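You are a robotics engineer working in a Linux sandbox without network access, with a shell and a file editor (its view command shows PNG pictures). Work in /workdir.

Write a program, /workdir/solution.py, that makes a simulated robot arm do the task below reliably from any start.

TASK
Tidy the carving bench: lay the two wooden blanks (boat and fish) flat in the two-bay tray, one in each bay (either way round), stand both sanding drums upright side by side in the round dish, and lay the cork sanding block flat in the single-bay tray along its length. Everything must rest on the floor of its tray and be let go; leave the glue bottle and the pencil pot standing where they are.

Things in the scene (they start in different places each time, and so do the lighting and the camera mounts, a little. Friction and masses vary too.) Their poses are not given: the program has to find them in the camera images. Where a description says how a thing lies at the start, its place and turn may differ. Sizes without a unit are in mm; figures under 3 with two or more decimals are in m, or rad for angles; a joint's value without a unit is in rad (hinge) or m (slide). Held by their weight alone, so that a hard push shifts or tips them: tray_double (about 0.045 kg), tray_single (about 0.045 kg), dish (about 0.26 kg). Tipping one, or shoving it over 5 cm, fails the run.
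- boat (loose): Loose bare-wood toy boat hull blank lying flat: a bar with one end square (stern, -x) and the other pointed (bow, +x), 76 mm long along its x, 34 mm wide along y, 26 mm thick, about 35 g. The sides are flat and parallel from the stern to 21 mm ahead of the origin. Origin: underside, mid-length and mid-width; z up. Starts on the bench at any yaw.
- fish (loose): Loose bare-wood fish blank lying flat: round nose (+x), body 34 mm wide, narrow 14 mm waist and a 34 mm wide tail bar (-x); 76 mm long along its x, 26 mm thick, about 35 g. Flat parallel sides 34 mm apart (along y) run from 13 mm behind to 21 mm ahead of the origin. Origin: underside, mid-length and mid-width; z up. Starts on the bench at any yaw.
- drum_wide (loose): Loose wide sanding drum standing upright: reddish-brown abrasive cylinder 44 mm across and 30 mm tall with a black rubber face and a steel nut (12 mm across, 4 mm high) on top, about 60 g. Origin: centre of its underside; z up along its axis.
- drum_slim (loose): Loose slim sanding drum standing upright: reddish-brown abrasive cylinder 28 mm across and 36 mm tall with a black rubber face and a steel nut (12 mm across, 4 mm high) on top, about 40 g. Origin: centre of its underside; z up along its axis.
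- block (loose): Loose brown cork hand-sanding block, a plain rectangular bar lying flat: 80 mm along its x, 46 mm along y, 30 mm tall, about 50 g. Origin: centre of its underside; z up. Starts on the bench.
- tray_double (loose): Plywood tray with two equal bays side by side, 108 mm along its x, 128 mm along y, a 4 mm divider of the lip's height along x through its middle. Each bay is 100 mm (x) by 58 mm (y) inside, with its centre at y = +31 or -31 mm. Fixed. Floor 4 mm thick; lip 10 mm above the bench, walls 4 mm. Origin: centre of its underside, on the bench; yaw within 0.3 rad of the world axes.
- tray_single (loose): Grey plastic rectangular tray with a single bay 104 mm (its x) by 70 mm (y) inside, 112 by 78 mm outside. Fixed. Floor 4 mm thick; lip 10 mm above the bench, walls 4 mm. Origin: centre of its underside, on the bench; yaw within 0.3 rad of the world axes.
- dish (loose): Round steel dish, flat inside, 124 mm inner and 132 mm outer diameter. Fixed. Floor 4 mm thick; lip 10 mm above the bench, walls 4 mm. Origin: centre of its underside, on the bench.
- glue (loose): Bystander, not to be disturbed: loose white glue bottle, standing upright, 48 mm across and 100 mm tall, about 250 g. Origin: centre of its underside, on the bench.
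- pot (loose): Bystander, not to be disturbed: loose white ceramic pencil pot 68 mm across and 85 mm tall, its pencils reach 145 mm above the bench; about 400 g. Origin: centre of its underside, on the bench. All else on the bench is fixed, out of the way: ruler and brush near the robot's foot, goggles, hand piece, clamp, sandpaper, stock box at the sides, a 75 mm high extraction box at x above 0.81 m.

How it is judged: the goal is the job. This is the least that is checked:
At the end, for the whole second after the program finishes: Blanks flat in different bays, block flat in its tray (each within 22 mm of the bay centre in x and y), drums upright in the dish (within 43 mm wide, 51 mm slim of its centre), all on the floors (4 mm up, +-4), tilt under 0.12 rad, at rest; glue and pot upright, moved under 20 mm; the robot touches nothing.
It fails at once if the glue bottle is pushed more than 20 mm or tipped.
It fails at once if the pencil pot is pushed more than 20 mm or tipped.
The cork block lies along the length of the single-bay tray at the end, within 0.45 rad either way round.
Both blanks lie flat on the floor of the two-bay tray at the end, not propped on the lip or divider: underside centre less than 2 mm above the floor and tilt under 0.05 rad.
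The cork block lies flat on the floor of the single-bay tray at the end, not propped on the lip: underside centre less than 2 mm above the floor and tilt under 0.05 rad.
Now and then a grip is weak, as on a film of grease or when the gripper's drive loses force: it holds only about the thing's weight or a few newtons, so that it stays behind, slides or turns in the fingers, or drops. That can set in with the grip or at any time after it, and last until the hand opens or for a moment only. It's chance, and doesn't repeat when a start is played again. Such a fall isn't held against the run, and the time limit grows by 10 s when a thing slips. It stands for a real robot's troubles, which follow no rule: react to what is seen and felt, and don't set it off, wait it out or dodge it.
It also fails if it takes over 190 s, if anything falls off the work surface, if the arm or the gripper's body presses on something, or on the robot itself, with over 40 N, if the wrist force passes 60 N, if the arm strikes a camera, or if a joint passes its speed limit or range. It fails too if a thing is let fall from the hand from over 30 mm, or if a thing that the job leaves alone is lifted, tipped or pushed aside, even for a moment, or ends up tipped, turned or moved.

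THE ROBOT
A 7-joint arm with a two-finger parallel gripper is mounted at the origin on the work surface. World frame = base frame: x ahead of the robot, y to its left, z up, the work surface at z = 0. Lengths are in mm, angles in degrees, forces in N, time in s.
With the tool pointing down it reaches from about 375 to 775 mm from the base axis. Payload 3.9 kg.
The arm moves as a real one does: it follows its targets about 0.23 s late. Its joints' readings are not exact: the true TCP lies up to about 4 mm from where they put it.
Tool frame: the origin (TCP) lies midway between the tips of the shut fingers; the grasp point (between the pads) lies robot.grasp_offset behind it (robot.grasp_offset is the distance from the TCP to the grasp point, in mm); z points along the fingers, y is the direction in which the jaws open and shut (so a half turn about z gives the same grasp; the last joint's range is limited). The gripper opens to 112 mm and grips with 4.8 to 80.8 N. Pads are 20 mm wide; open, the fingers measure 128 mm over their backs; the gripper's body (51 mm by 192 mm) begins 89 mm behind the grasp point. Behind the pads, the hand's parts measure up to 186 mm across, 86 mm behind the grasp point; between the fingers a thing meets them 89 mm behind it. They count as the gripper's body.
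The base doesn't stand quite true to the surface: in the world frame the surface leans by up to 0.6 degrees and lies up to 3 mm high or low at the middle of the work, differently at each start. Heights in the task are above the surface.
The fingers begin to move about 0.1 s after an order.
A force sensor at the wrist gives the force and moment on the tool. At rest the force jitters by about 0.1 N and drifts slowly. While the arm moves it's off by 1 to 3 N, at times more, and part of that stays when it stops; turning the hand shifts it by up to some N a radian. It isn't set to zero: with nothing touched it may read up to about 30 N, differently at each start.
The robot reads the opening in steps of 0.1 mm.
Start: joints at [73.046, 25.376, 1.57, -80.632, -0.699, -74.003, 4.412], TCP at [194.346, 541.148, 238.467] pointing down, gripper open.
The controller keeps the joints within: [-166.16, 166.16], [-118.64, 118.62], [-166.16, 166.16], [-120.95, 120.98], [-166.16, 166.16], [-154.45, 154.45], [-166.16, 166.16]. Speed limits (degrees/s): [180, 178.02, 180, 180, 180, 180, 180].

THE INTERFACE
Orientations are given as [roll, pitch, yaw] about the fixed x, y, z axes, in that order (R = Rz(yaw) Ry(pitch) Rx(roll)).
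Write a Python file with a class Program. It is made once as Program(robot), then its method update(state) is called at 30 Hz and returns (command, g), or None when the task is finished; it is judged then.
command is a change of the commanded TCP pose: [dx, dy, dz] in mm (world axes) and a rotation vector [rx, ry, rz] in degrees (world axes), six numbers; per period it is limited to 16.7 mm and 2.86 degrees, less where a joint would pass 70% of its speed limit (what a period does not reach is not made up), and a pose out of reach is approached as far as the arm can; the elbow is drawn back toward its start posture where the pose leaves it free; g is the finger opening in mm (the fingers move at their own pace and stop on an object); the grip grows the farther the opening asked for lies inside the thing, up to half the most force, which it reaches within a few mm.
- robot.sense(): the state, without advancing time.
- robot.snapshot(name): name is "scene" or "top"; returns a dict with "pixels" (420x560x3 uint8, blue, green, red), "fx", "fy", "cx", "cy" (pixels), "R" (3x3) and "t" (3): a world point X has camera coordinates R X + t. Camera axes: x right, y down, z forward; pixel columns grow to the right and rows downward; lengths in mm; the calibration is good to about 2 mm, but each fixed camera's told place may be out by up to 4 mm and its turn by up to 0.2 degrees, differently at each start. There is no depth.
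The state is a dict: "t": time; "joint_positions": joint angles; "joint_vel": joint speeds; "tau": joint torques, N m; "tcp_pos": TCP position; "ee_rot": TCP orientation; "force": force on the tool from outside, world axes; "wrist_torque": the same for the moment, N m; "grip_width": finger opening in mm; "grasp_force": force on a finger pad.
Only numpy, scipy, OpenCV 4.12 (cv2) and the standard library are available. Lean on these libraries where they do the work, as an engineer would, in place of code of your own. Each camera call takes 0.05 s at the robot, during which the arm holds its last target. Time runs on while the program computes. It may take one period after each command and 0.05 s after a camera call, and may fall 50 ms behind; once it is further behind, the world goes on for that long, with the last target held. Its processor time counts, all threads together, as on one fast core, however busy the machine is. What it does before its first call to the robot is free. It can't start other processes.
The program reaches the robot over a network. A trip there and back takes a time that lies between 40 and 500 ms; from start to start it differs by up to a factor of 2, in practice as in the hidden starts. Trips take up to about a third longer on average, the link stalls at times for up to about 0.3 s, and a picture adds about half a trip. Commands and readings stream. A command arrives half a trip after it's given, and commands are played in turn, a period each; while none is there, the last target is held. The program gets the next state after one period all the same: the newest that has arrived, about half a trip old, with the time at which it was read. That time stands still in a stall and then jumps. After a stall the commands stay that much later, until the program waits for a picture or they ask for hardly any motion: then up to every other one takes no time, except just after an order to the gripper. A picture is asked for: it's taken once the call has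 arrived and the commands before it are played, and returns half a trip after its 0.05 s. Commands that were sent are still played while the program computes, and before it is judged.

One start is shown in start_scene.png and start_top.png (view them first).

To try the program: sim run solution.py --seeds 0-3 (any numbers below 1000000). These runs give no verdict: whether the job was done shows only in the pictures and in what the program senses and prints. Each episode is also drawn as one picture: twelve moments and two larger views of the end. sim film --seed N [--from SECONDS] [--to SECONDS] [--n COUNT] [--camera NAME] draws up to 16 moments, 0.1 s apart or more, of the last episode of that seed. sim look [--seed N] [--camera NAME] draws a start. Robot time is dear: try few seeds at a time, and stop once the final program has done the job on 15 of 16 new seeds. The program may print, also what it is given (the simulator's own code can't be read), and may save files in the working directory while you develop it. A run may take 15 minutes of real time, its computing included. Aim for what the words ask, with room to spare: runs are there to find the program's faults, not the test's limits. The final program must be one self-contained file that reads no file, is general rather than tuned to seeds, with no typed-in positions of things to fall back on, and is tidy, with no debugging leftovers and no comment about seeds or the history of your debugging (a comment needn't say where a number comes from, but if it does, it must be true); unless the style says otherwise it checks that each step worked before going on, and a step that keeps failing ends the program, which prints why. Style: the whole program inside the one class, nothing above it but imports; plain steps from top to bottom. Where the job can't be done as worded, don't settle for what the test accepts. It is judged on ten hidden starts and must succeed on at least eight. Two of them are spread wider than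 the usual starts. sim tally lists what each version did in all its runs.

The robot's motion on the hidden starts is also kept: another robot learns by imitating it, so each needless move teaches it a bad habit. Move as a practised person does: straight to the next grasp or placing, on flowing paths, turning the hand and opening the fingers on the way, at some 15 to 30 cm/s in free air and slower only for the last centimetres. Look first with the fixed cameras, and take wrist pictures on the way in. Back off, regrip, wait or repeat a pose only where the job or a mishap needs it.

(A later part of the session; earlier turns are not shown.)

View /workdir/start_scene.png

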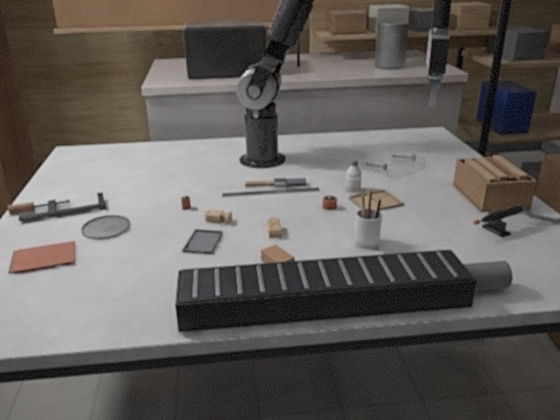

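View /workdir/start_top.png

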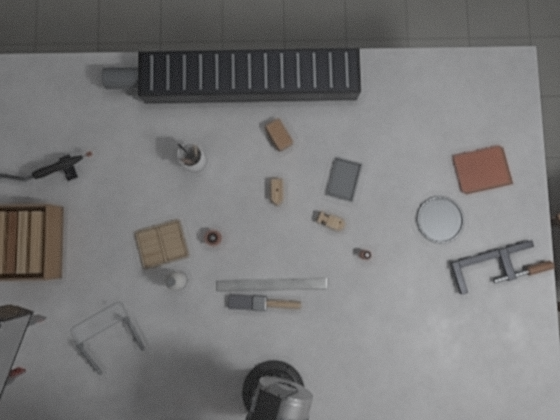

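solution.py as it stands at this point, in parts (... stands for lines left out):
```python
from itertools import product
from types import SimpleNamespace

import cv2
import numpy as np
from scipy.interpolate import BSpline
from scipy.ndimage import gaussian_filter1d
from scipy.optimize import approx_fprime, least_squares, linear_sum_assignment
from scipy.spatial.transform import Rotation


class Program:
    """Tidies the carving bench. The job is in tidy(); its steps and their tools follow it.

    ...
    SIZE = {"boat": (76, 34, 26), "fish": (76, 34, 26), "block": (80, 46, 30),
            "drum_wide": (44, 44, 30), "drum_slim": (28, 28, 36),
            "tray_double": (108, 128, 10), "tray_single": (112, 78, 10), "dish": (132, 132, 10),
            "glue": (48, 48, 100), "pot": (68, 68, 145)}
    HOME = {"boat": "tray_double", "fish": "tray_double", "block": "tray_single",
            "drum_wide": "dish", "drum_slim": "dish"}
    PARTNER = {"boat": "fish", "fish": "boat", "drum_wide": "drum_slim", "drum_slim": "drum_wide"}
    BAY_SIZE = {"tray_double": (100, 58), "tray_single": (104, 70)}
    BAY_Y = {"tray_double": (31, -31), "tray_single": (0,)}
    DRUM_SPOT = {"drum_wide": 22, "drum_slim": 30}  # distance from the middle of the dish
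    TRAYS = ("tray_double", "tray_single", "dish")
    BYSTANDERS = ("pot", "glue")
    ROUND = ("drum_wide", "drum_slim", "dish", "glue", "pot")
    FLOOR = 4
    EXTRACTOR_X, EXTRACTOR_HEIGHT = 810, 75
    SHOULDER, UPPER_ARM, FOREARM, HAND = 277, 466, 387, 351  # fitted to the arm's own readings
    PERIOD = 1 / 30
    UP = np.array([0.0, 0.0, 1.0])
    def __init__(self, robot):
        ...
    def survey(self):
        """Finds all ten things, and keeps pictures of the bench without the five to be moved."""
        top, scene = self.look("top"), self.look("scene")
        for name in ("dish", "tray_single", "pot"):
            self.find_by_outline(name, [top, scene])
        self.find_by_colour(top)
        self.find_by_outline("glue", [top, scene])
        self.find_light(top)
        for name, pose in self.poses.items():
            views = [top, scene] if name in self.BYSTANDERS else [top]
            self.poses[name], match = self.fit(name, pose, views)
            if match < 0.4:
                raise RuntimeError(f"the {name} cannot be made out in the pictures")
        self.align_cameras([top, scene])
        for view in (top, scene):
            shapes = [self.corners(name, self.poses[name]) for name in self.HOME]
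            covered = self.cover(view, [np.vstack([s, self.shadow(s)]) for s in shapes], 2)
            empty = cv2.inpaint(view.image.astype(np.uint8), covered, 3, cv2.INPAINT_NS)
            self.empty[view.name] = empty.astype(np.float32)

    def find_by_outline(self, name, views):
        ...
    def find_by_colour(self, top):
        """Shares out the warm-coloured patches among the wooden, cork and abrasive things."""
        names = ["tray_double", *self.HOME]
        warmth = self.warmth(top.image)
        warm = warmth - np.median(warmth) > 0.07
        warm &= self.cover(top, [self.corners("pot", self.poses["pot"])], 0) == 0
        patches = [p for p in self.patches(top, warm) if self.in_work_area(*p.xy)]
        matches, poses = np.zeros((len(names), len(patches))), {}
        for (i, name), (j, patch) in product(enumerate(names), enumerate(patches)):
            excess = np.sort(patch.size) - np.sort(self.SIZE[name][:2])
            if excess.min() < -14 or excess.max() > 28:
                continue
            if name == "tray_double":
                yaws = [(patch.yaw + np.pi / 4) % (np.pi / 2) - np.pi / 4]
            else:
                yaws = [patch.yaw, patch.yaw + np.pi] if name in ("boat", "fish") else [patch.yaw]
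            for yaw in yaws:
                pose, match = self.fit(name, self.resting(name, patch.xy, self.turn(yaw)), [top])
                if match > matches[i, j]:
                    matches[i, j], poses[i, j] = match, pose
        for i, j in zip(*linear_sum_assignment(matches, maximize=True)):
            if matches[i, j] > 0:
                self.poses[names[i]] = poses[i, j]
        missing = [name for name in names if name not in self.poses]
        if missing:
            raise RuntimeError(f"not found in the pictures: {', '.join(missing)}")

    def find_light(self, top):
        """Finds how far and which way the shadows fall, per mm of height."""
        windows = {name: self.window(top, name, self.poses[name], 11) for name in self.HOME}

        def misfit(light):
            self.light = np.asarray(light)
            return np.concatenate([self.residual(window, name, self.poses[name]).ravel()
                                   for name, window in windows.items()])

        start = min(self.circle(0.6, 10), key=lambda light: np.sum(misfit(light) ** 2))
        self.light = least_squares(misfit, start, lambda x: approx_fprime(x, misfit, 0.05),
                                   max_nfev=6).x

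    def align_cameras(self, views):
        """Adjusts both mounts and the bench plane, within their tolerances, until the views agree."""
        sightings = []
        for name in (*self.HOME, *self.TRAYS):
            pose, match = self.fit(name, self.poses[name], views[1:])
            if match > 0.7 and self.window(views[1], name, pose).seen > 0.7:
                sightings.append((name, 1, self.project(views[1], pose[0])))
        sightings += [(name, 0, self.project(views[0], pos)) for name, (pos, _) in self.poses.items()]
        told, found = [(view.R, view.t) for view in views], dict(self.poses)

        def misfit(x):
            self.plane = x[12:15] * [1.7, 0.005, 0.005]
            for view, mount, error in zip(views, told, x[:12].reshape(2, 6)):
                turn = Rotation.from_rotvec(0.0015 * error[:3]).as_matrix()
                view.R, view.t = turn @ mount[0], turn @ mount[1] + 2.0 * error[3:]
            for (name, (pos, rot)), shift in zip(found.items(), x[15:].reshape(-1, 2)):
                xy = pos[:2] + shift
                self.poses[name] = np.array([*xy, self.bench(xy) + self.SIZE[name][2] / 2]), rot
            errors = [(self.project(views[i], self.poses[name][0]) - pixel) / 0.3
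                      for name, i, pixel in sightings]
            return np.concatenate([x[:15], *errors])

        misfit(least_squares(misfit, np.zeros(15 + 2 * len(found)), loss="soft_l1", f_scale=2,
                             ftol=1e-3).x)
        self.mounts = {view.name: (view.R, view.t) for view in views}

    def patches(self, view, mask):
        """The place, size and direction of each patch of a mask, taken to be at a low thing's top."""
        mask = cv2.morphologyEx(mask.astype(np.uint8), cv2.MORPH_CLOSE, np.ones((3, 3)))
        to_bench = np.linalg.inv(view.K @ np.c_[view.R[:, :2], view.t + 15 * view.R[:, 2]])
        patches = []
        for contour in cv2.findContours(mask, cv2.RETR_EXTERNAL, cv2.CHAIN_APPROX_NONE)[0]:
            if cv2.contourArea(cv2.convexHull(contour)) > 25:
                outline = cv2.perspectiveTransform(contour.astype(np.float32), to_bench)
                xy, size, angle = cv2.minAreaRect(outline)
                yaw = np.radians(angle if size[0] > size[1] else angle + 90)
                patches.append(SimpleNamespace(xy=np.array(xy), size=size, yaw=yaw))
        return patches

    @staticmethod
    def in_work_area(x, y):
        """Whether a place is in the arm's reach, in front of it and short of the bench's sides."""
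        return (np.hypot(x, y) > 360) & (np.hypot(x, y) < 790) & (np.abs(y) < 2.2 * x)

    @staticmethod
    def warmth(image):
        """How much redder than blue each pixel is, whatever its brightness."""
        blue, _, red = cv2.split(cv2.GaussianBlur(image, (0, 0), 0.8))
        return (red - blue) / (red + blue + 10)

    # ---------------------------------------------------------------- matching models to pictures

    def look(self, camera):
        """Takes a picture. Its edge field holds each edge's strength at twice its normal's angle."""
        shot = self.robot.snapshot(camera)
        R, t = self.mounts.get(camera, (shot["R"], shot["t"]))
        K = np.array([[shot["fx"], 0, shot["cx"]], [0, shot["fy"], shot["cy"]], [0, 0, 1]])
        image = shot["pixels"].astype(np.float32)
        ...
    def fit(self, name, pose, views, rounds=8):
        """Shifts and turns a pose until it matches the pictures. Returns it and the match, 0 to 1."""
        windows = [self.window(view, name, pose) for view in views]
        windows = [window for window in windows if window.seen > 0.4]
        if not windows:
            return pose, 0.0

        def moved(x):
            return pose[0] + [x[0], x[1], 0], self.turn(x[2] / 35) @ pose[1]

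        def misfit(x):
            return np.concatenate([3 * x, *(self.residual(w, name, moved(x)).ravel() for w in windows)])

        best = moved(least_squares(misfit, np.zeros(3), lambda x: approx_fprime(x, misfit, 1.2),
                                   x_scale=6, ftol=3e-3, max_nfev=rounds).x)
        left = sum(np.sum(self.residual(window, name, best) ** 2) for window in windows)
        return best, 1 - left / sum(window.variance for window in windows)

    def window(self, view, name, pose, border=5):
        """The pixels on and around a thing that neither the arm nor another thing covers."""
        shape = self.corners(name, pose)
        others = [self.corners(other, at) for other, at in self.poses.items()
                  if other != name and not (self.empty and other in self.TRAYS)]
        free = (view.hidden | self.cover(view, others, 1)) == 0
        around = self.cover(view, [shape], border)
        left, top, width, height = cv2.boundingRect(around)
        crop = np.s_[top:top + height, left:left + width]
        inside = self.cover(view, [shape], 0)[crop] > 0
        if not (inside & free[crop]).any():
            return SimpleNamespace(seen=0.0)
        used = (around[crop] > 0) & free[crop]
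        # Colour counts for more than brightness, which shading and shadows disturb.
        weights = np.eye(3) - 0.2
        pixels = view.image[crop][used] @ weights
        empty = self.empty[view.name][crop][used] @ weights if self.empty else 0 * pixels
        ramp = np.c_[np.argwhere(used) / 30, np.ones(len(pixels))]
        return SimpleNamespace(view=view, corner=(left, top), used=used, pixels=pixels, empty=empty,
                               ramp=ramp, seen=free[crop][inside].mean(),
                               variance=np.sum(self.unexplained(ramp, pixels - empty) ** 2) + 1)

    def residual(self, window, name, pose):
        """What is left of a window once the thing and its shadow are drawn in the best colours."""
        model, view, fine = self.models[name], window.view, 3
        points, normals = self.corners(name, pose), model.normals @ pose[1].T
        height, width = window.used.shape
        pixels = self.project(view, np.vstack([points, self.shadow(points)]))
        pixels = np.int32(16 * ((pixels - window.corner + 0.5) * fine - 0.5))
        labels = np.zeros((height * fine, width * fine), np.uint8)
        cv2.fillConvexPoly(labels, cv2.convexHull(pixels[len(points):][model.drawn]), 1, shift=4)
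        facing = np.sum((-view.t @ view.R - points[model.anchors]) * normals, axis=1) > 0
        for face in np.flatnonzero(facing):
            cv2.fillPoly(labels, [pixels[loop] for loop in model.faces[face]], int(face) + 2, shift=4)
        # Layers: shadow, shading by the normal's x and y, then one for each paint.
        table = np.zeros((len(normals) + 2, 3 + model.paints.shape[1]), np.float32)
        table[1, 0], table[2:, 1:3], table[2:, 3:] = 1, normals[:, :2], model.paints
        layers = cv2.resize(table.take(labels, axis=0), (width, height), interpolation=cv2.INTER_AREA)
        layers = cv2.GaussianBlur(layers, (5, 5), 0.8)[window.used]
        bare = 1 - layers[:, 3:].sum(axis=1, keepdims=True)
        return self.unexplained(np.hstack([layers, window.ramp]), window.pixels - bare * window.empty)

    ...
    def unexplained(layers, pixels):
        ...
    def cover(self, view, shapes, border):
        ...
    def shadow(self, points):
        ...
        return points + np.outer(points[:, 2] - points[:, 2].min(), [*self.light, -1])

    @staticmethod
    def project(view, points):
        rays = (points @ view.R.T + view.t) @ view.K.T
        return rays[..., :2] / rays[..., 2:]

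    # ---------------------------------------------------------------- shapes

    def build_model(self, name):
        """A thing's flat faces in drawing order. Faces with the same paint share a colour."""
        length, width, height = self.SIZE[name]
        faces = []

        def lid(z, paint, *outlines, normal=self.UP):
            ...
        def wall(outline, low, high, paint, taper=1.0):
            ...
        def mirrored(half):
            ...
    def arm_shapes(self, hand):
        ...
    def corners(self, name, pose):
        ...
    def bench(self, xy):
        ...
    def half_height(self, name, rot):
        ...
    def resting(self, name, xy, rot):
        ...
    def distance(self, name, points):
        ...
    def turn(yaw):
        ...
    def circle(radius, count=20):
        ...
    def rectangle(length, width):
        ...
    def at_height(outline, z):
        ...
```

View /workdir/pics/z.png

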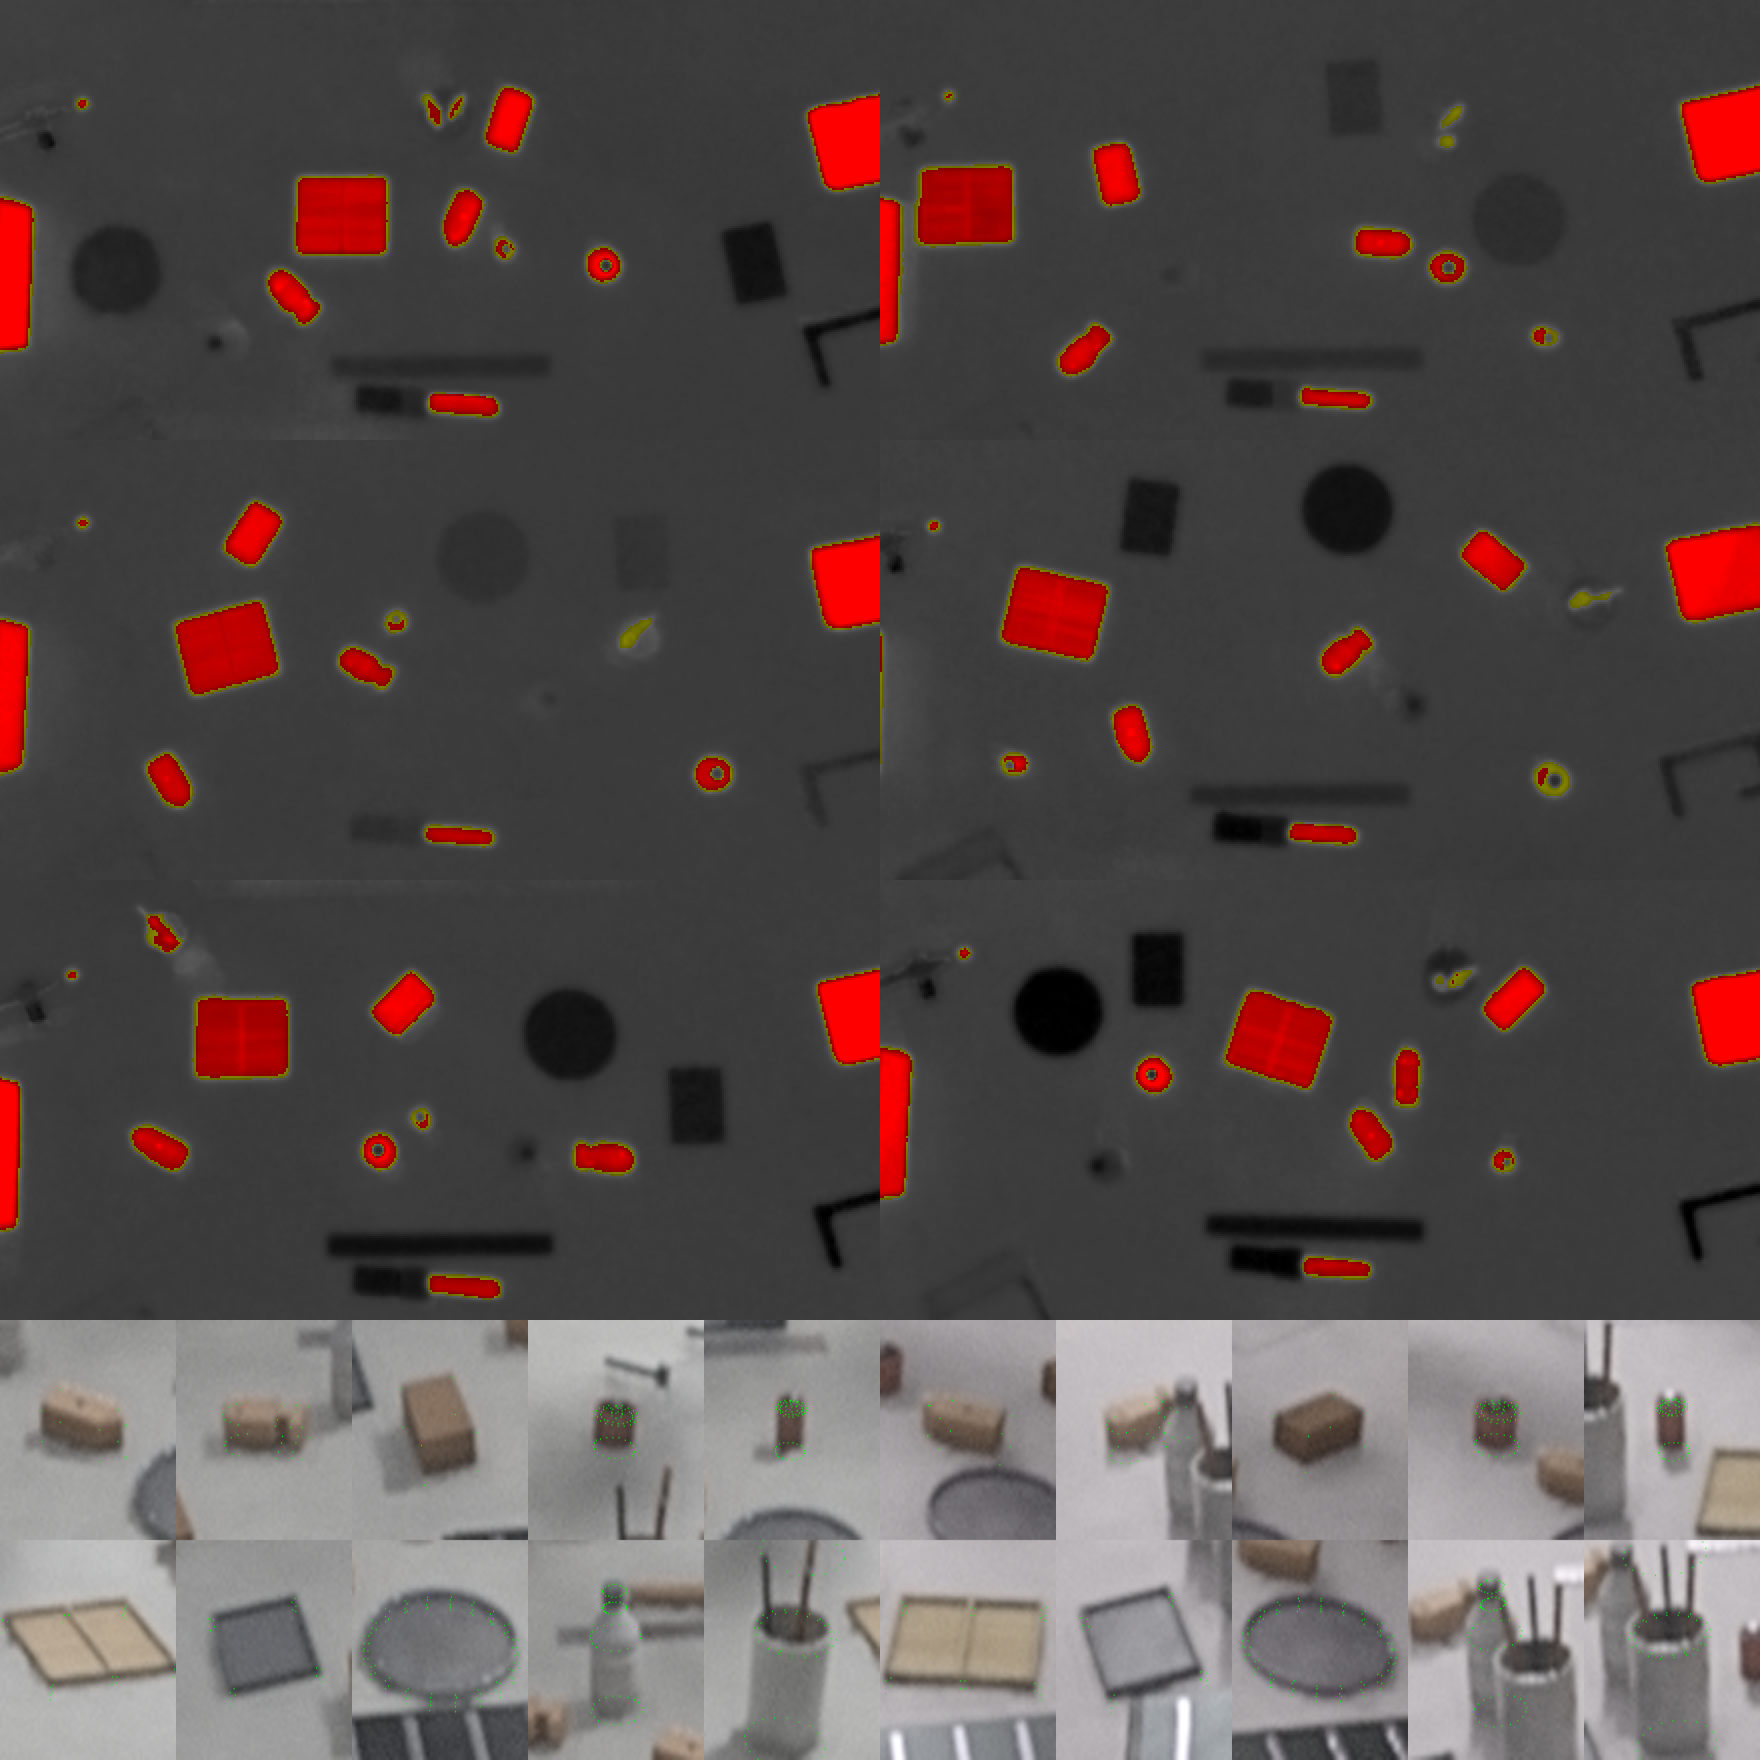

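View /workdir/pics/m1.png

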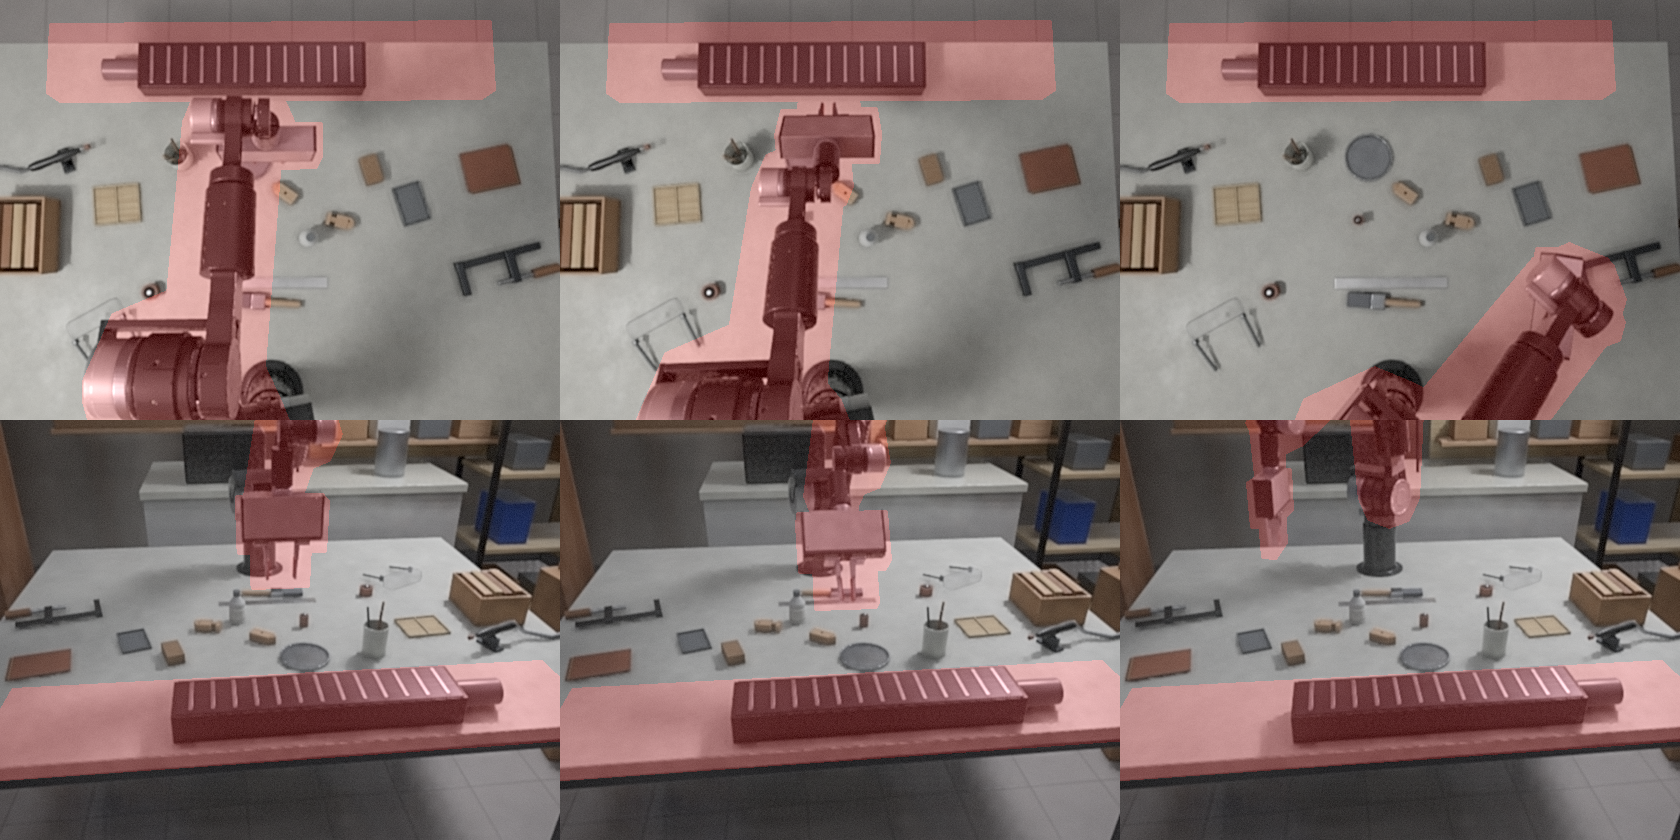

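```bash
cd /workdir; python3 - <<'E'
f='dev/vision.txt';t=open(f).read()
def rep(a,b):
    global t
    assert a in t,a
    t=t.replace(a,b)
rep('''        warm = warmth - np.median(warmth) > 0.07
''','''        warm = warmth > np.maximum(0.022, 0.35 * cv2.dilate(warmth, np.ones((7, 7))))
''')
rep('''        """How much redder than blue each pixel is, whatever its brightness."""''','''        """How much redder than the bench each pixel is, whatever its brightness."""''')
rep('''        return (red - blue) / (red + blue + 10)
''','''        redness = (red - blue) / (red + blue + 10)
        return redness - np.median(redness[::4, ::4])
''')
rep("> 25:","> 15:")
rep('''        sightings = []
        for name in (*self.HOME, *self.TRAYS):
            pose, match = self.fit(name, self.poses[name], views[1:])
            if match > 0.7 and self.window(views[1], name, pose).seen > 0.7:
                sightings.append((name, 1, self.project(views[1], pose[0])))
        sightings += [(name, 0, self.project(views[0], pos)) for name, (pos, _) in self.poses.items()]
''','''        views = top, scene
        drawn = self.cover(scene, [self.corners(name, self.poses[name]) for name in self.HOME], 0)
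        overlap = cv2.matchTemplate(self.warmth(scene.image), np.float32(drawn[8:-8, 8:-8]), cv2.TM_CCORR)
        pixel_shift = np.array(cv2.minMaxLoc(overlap)[3]) - 8
        sightings = [(name, top, self.project(top, pos)) for name, (pos, _) in self.poses.items()]
        for name in (*self.HOME, *self.TRAYS):
            pos, rot = self.poses[name]
            xy = self.unproject(scene, self.project(scene, pos) + pixel_shift, pos[2])[0]
            pose, match = self.fit(name, (np.r_[xy, pos[2]], rot), [scene])
            if match > 0.7 and self.window(scene, name, pose).seen > 0.7:
                sightings.append((name, scene, self.project(scene, pose[0])))
''')
rep("def align_cameras(self, views)","def align_cameras(self, top, scene)")
rep("self.align_cameras([top, scene])","self.align_cameras(top, scene)")
rep('''(self.project(views[i], self.poses[name][0]) - pixel) / 0.3
                      for name, i, pixel''','''(self.project(view, self.poses[name][0]) - pixel) / 0.3
                      for name, view, pixel''')
rep('''        to_bench = np.linalg.inv(view.K @ np.c_[view.R[:, :2], view.t + 15 * view.R[:, 2]])
''','')
rep('''                outline = cv2.perspectiveTransform(contour.astype(np.float32), to_bench)
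                xy, size, angle = cv2.minAreaRect(outline)
''','''                xy, size, angle = cv2.minAreaRect(self.unproject(view, contour, 15))
''')
rep('''    # ---------------------------------------------------------------- shapes
''','''    @staticmethod
    def unproject(view, pixels, z):
        """The x and y of the points at height z that are seen in the given pixels."""
        to_plane = np.linalg.inv(view.K @ np.c_[view.R[:, :2], view.t + z * view.R[:, 2]])
        return cv2.perspectiveTransform(np.float32(pixels).reshape(1, -1, 2), to_plane)[0]

    # ---------------------------------------------------------------- shapes
''')
rep('''least_squares(misfit, start, lambda x: approx_fprime(x, misfit, 0.05),
                                   max_nfev=6).x''','''self.descend(misfit, start, 0.05, 6)''')
rep('''moved(least_squares(misfit, np.zeros(3), lambda x: approx_fprime(x, misfit, 1.2),
                                   x_scale=6, ftol=3e-3, max_nfev=rounds).x)''','''moved(self.descend(misfit, np.zeros(3), 1.5, rounds))''')
rep('''    def window(self''','''    @staticmethod
    def descend(misfit, start, step, rounds):
        """Least squares, with slopes taken over a step wide enough to show in a drawing."""
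        def slopes(x):
            return np.transpose([misfit(x + d) - misfit(x - d) for d in step * np.eye(len(x))]) / (2 * step)

        return least_squares(misfit, start, slopes, x_scale=5 * step, ftol=3e-3, max_nfev=rounds).x

    def window(self''')
t=t.replace("descend(","minimise(")
rep("window.view, 3","window.view, 4")
open(f,'w').write(t)
E
sed -i 's/approx_fprime, //' dev/head.txt
cat dev/head.txt dev/job.txt dev/vision.txt > solution.py; python3 dev/tv.py 0 24; sed -i 's/(5, 5), 0.8)/(5, 5), 0.65)/' solution.py;  cp pics/m0.png /tmp; python3 dev/tv.py 0 3; sed -i 's/(5, 5), 0.65)/(5, 5), 1.0)/' solution.py;  python3 dev/tv.py 0 3
```

View /workdir/pics/m1.png

View /workdir/pics/m2.png

```text
0 1.03s [ 0.41 -0.77] [ 1.73 -0.06  0.33] [0.84 0.77 0.95 0.96 0.95 0.93 0.96 0.9  0.92 0.83] [1.  1.3 1.6 0.4 1.5 1.9 0.6 0.6 1.7 1.2]
1 0.99s [ 0.59 -0.32] [-1.37 -0.15  0.05] [0.92 0.89 0.89 0.96 0.93 0.89 0.96 0.91 0.65 0.85] [ 1.4  0.7  2.7  1.3  4.4  0.7  1.6  1.3 15.8  2.1]
2 1.00s [-0.23 -0.72] [ 0.5  -0.2   0.46] [0.89 0.86 0.89 0.94 0.95 0.93 0.96 0.89 0.91 0.89] [0.  1.7 2.2 1.6 0.7 0.6 2.  0.8 5.  1.6]
3 0.97s [-0.5  -0.65] [-0.71  0.12 -0.09] [0.86 0.85 0.93 0.96 0.94 0.86 0.97 0.86 0.81 0.91] [0.8 1.9 0.8 0.3 1.7 0.  1.2 1.4 4.8 4.5]
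4 0.99s [0.68 0.02] [ 1.31 -0.28 -0.01] [0.81 0.83 0.9  0.96 0.97 0.91 0.94 0.9  0.92 0.78] [0.3 1.4 0.8 0.6 0.7 1.  1.6 0.3 0.  2.8]
5 1.09s [ 0.16 -0.75] [-0.35 -0.25  0.46] [0.84 0.81 0.91 0.96 0.95 0.62 0.97 0.94 0.61 0.76] [0.  2.1 0.4 0.1 0.3 1.7 1.4 0.7 5.8 4.3]
6 1.07s [ 0.73 -0.17] [-0.06 -0.17  0.18] [0.87 0.69 0.92 0.95 0.93 0.93 0.96 0.83 0.81 0.82] [2.2 0.1 1.8 0.2 2.1 0.6 0.5 1.6 1.4 1.8]
7 1.03s [-0.68 -0.22] [1.16 0.04 0.21] [0.88 0.81 0.92 0.94 0.96 0.87 0.97 0.87 0.87 0.93] [1.6 0.1 0.5 0.2 0.  1.1 0.4 2.2 1.1 1.8]
8 0.97s [0.53 0.47] [-0.9  -0.23 -0.09] [0.82 0.83 0.92 0.91 0.95 0.93 0.92 0.89 0.93 0.88] [4.1 0.4 1.7 1.  0.4 2.4 0.7 0.5 2.1 2.2]
9 1.00s [ 0.27 -0.7 ] [ 0.51 -0.17 -0.05] [0.81 0.81 0.93 0.96 0.94 0.88 0.96 0.89 0.91 0.72] [4.1 0.8 3.5 0.4 0.4 1.3 0.7 2.9 4.1 1.2]
10 0.94s [ 0.52 -0.44] [-0.48 -0.06  0.27] [0.81 0.81 0.91 0.83 0.95 0.83 0.96 0.87 0.93 0.78] [2.  1.5 0.7 2.8 3.2 0.3 0.1 0.3 1.9 2.2]
11 0.93s [0.66 0.24] [-0.8   0.08 -0.16] [0.73 0.81 0.93 0.97 0.95 0.9  0.97 0.83 0.73 0.81] [0.1 3.4 1.  0.  0.3 1.5 0.2 0.2 5.  1.7]
12 0.99s [-0.08  0.79] [-0.73  0.05 -0.25] [0.85 0.82 0.91 0.94 0.93 0.86 0.95 0.73 0.9  0.87] [1.7 3.3 0.6 1.3 0.7 1.7 1.9 1.7 5.2 1.1]
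13 not found in the pictures: tray_double
14 1.02s [-0.57  0.18] [-0.49 -0.03 -0.04] [0.88 0.81 0.95 0.97 0.96 0.92 0.96 0.8  0.8  0.85] [2.6 1.  0.9 1.5 2.  0.4 0.5 1.1 5.1 5.5]
15 1.07s [-0.37  0.44] [-0.86 -0.16  0.45] [0.84 0.83 0.93 0.92 0.94 0.91 0.96 0.77 0.94 0.91] [1.7 0.3 0.8 1.4 3.2 1.  1.6 1.8 4.3 1.5]
16 1.01s [0.14 0.61] [-0.86 -0.28 -0.06] [0.84 0.8  0.89 0.95 0.95 0.9  0.96 0.75 0.83 0.78] [1.8 1.9 0.8 0.5 1.  1.1 0.1 1.8 5.3 1.3]
17 1.09s [ 0.25 -0.62] [-1.05  0.2   0.41] [0.87 0.8  0.92 0.97 0.86 0.92 0.97 0.93 0.91 0.87] [0.3 1.  0.7 1.2 1.5 0.  0.8 0.5 1.3 2.5]
18 1.07s [ 0.71 -0.14] [-0.36  0.23  0.08] [0.86 0.85 0.91 0.95 0.93 0.86 0.95 0.89 0.81 0.8 ] [3.2 1.  0.1 0.6 0.4 1.5 0.1 0.5 0.6 0.9]
19 1.03s [0.03 0.51] [ 1.1  -0.02  0.26] [0.81 0.87 0.94 0.96 0.89 0.9  0.92 0.84 0.94 0.72] [0.2 2.  0.5 0.2 0.2 0.6 1.5 2.1 4.5 4.5]
20 1.02s [0.47 0.36] [ 0.04  0.12 -0.31] [0.68 0.8  0.89 0.95 0.84 0.86 0.97 0.86 0.94 0.84] [4.2 1.8 1.6 0.5 1.4 1.  1.4 2.6 2.3 4.1]
21 1.03s [-0.55 -0.39] [ 1.01 -0.32 -0.19] [0.85 0.76 0.93 0.95 0.96 0.7  0.96 0.89 0.89 0.91] [1.6 1.3 0.5 1.2 0.3 1.2 3.2 1.2 1.5 3.6]
22 0.99s [-0.59 -0.38] [-0.01 -0.09 -0.11] [0.8  0.78 0.93 0.96 0.96 0.71 0.97 0.9  0.91 0.87] [2.7 0.9 1.  2.9 2.2 0.7 1.4 0.9 2.9 0.4]
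23 0.98s [-0.54  0.22] [ 0.39 -0.05 -0.08] [0.87 0.88 0.88 0.95 0.9  0.86 0.95 0.88 0.78 0.88] [1.  0.6 4.8 0.4 0.9 1.2 0.8 0.6 4.2 4.5]
0 0.96s [ 0.4  -0.75] [ 1.74 -0.05  0.31] [0.83 0.75 0.94 0.96 0.95 0.92 0.95 0.89 0.91 0.83] [1.  1.7 1.8 0.4 1.4 1.4 0.4 0.3 2.  0.7]
1 0.98s [ 0.59 -0.33] [-1.35 -0.17 -0.  ] [0.91 0.88 0.88 0.96 0.93 0.88 0.95 0.9  0.65 0.85] [ 2.3  0.3  3.   0.9  5.5  0.7  0.2  1.2 16.6  1. ]
2 0.97s [-0.23 -0.71] [ 0.55 -0.18  0.43] [0.88 0.84 0.88 0.94 0.94 0.92 0.96 0.89 0.91 0.88] [0.6 2.  3.5 0.2 1.2 0.8 1.9 0.7 5.9 1.6]
0 0.97s [ 0.41 -0.77] [ 1.69 -0.06  0.33] [0.85 0.79 0.95 0.96 0.96 0.94 0.96 0.91 0.91 0.84] [0.9 1.7 1.4 0.8 1.7 2.6 1.7 0.2 2.  1.7]
1 0.92s [ 0.6  -0.33] [-1.39 -0.21  0.  ] [0.92 0.9  0.91 0.97 0.93 0.9  0.96 0.93 0.67 0.86] [ 0.9  0.6  3.7  1.2  4.3  0.6  1.3  1.2 18.2  1.8]
2 0.89s [-0.23 -0.72] [ 0.52 -0.16  0.44] [0.91 0.86 0.9  0.95 0.95 0.94 0.97 0.9  0.92 0.89] [0.1 1.6 2.7 1.8 0.9 1.8 1.8 1.5 5.1 0.9]
```

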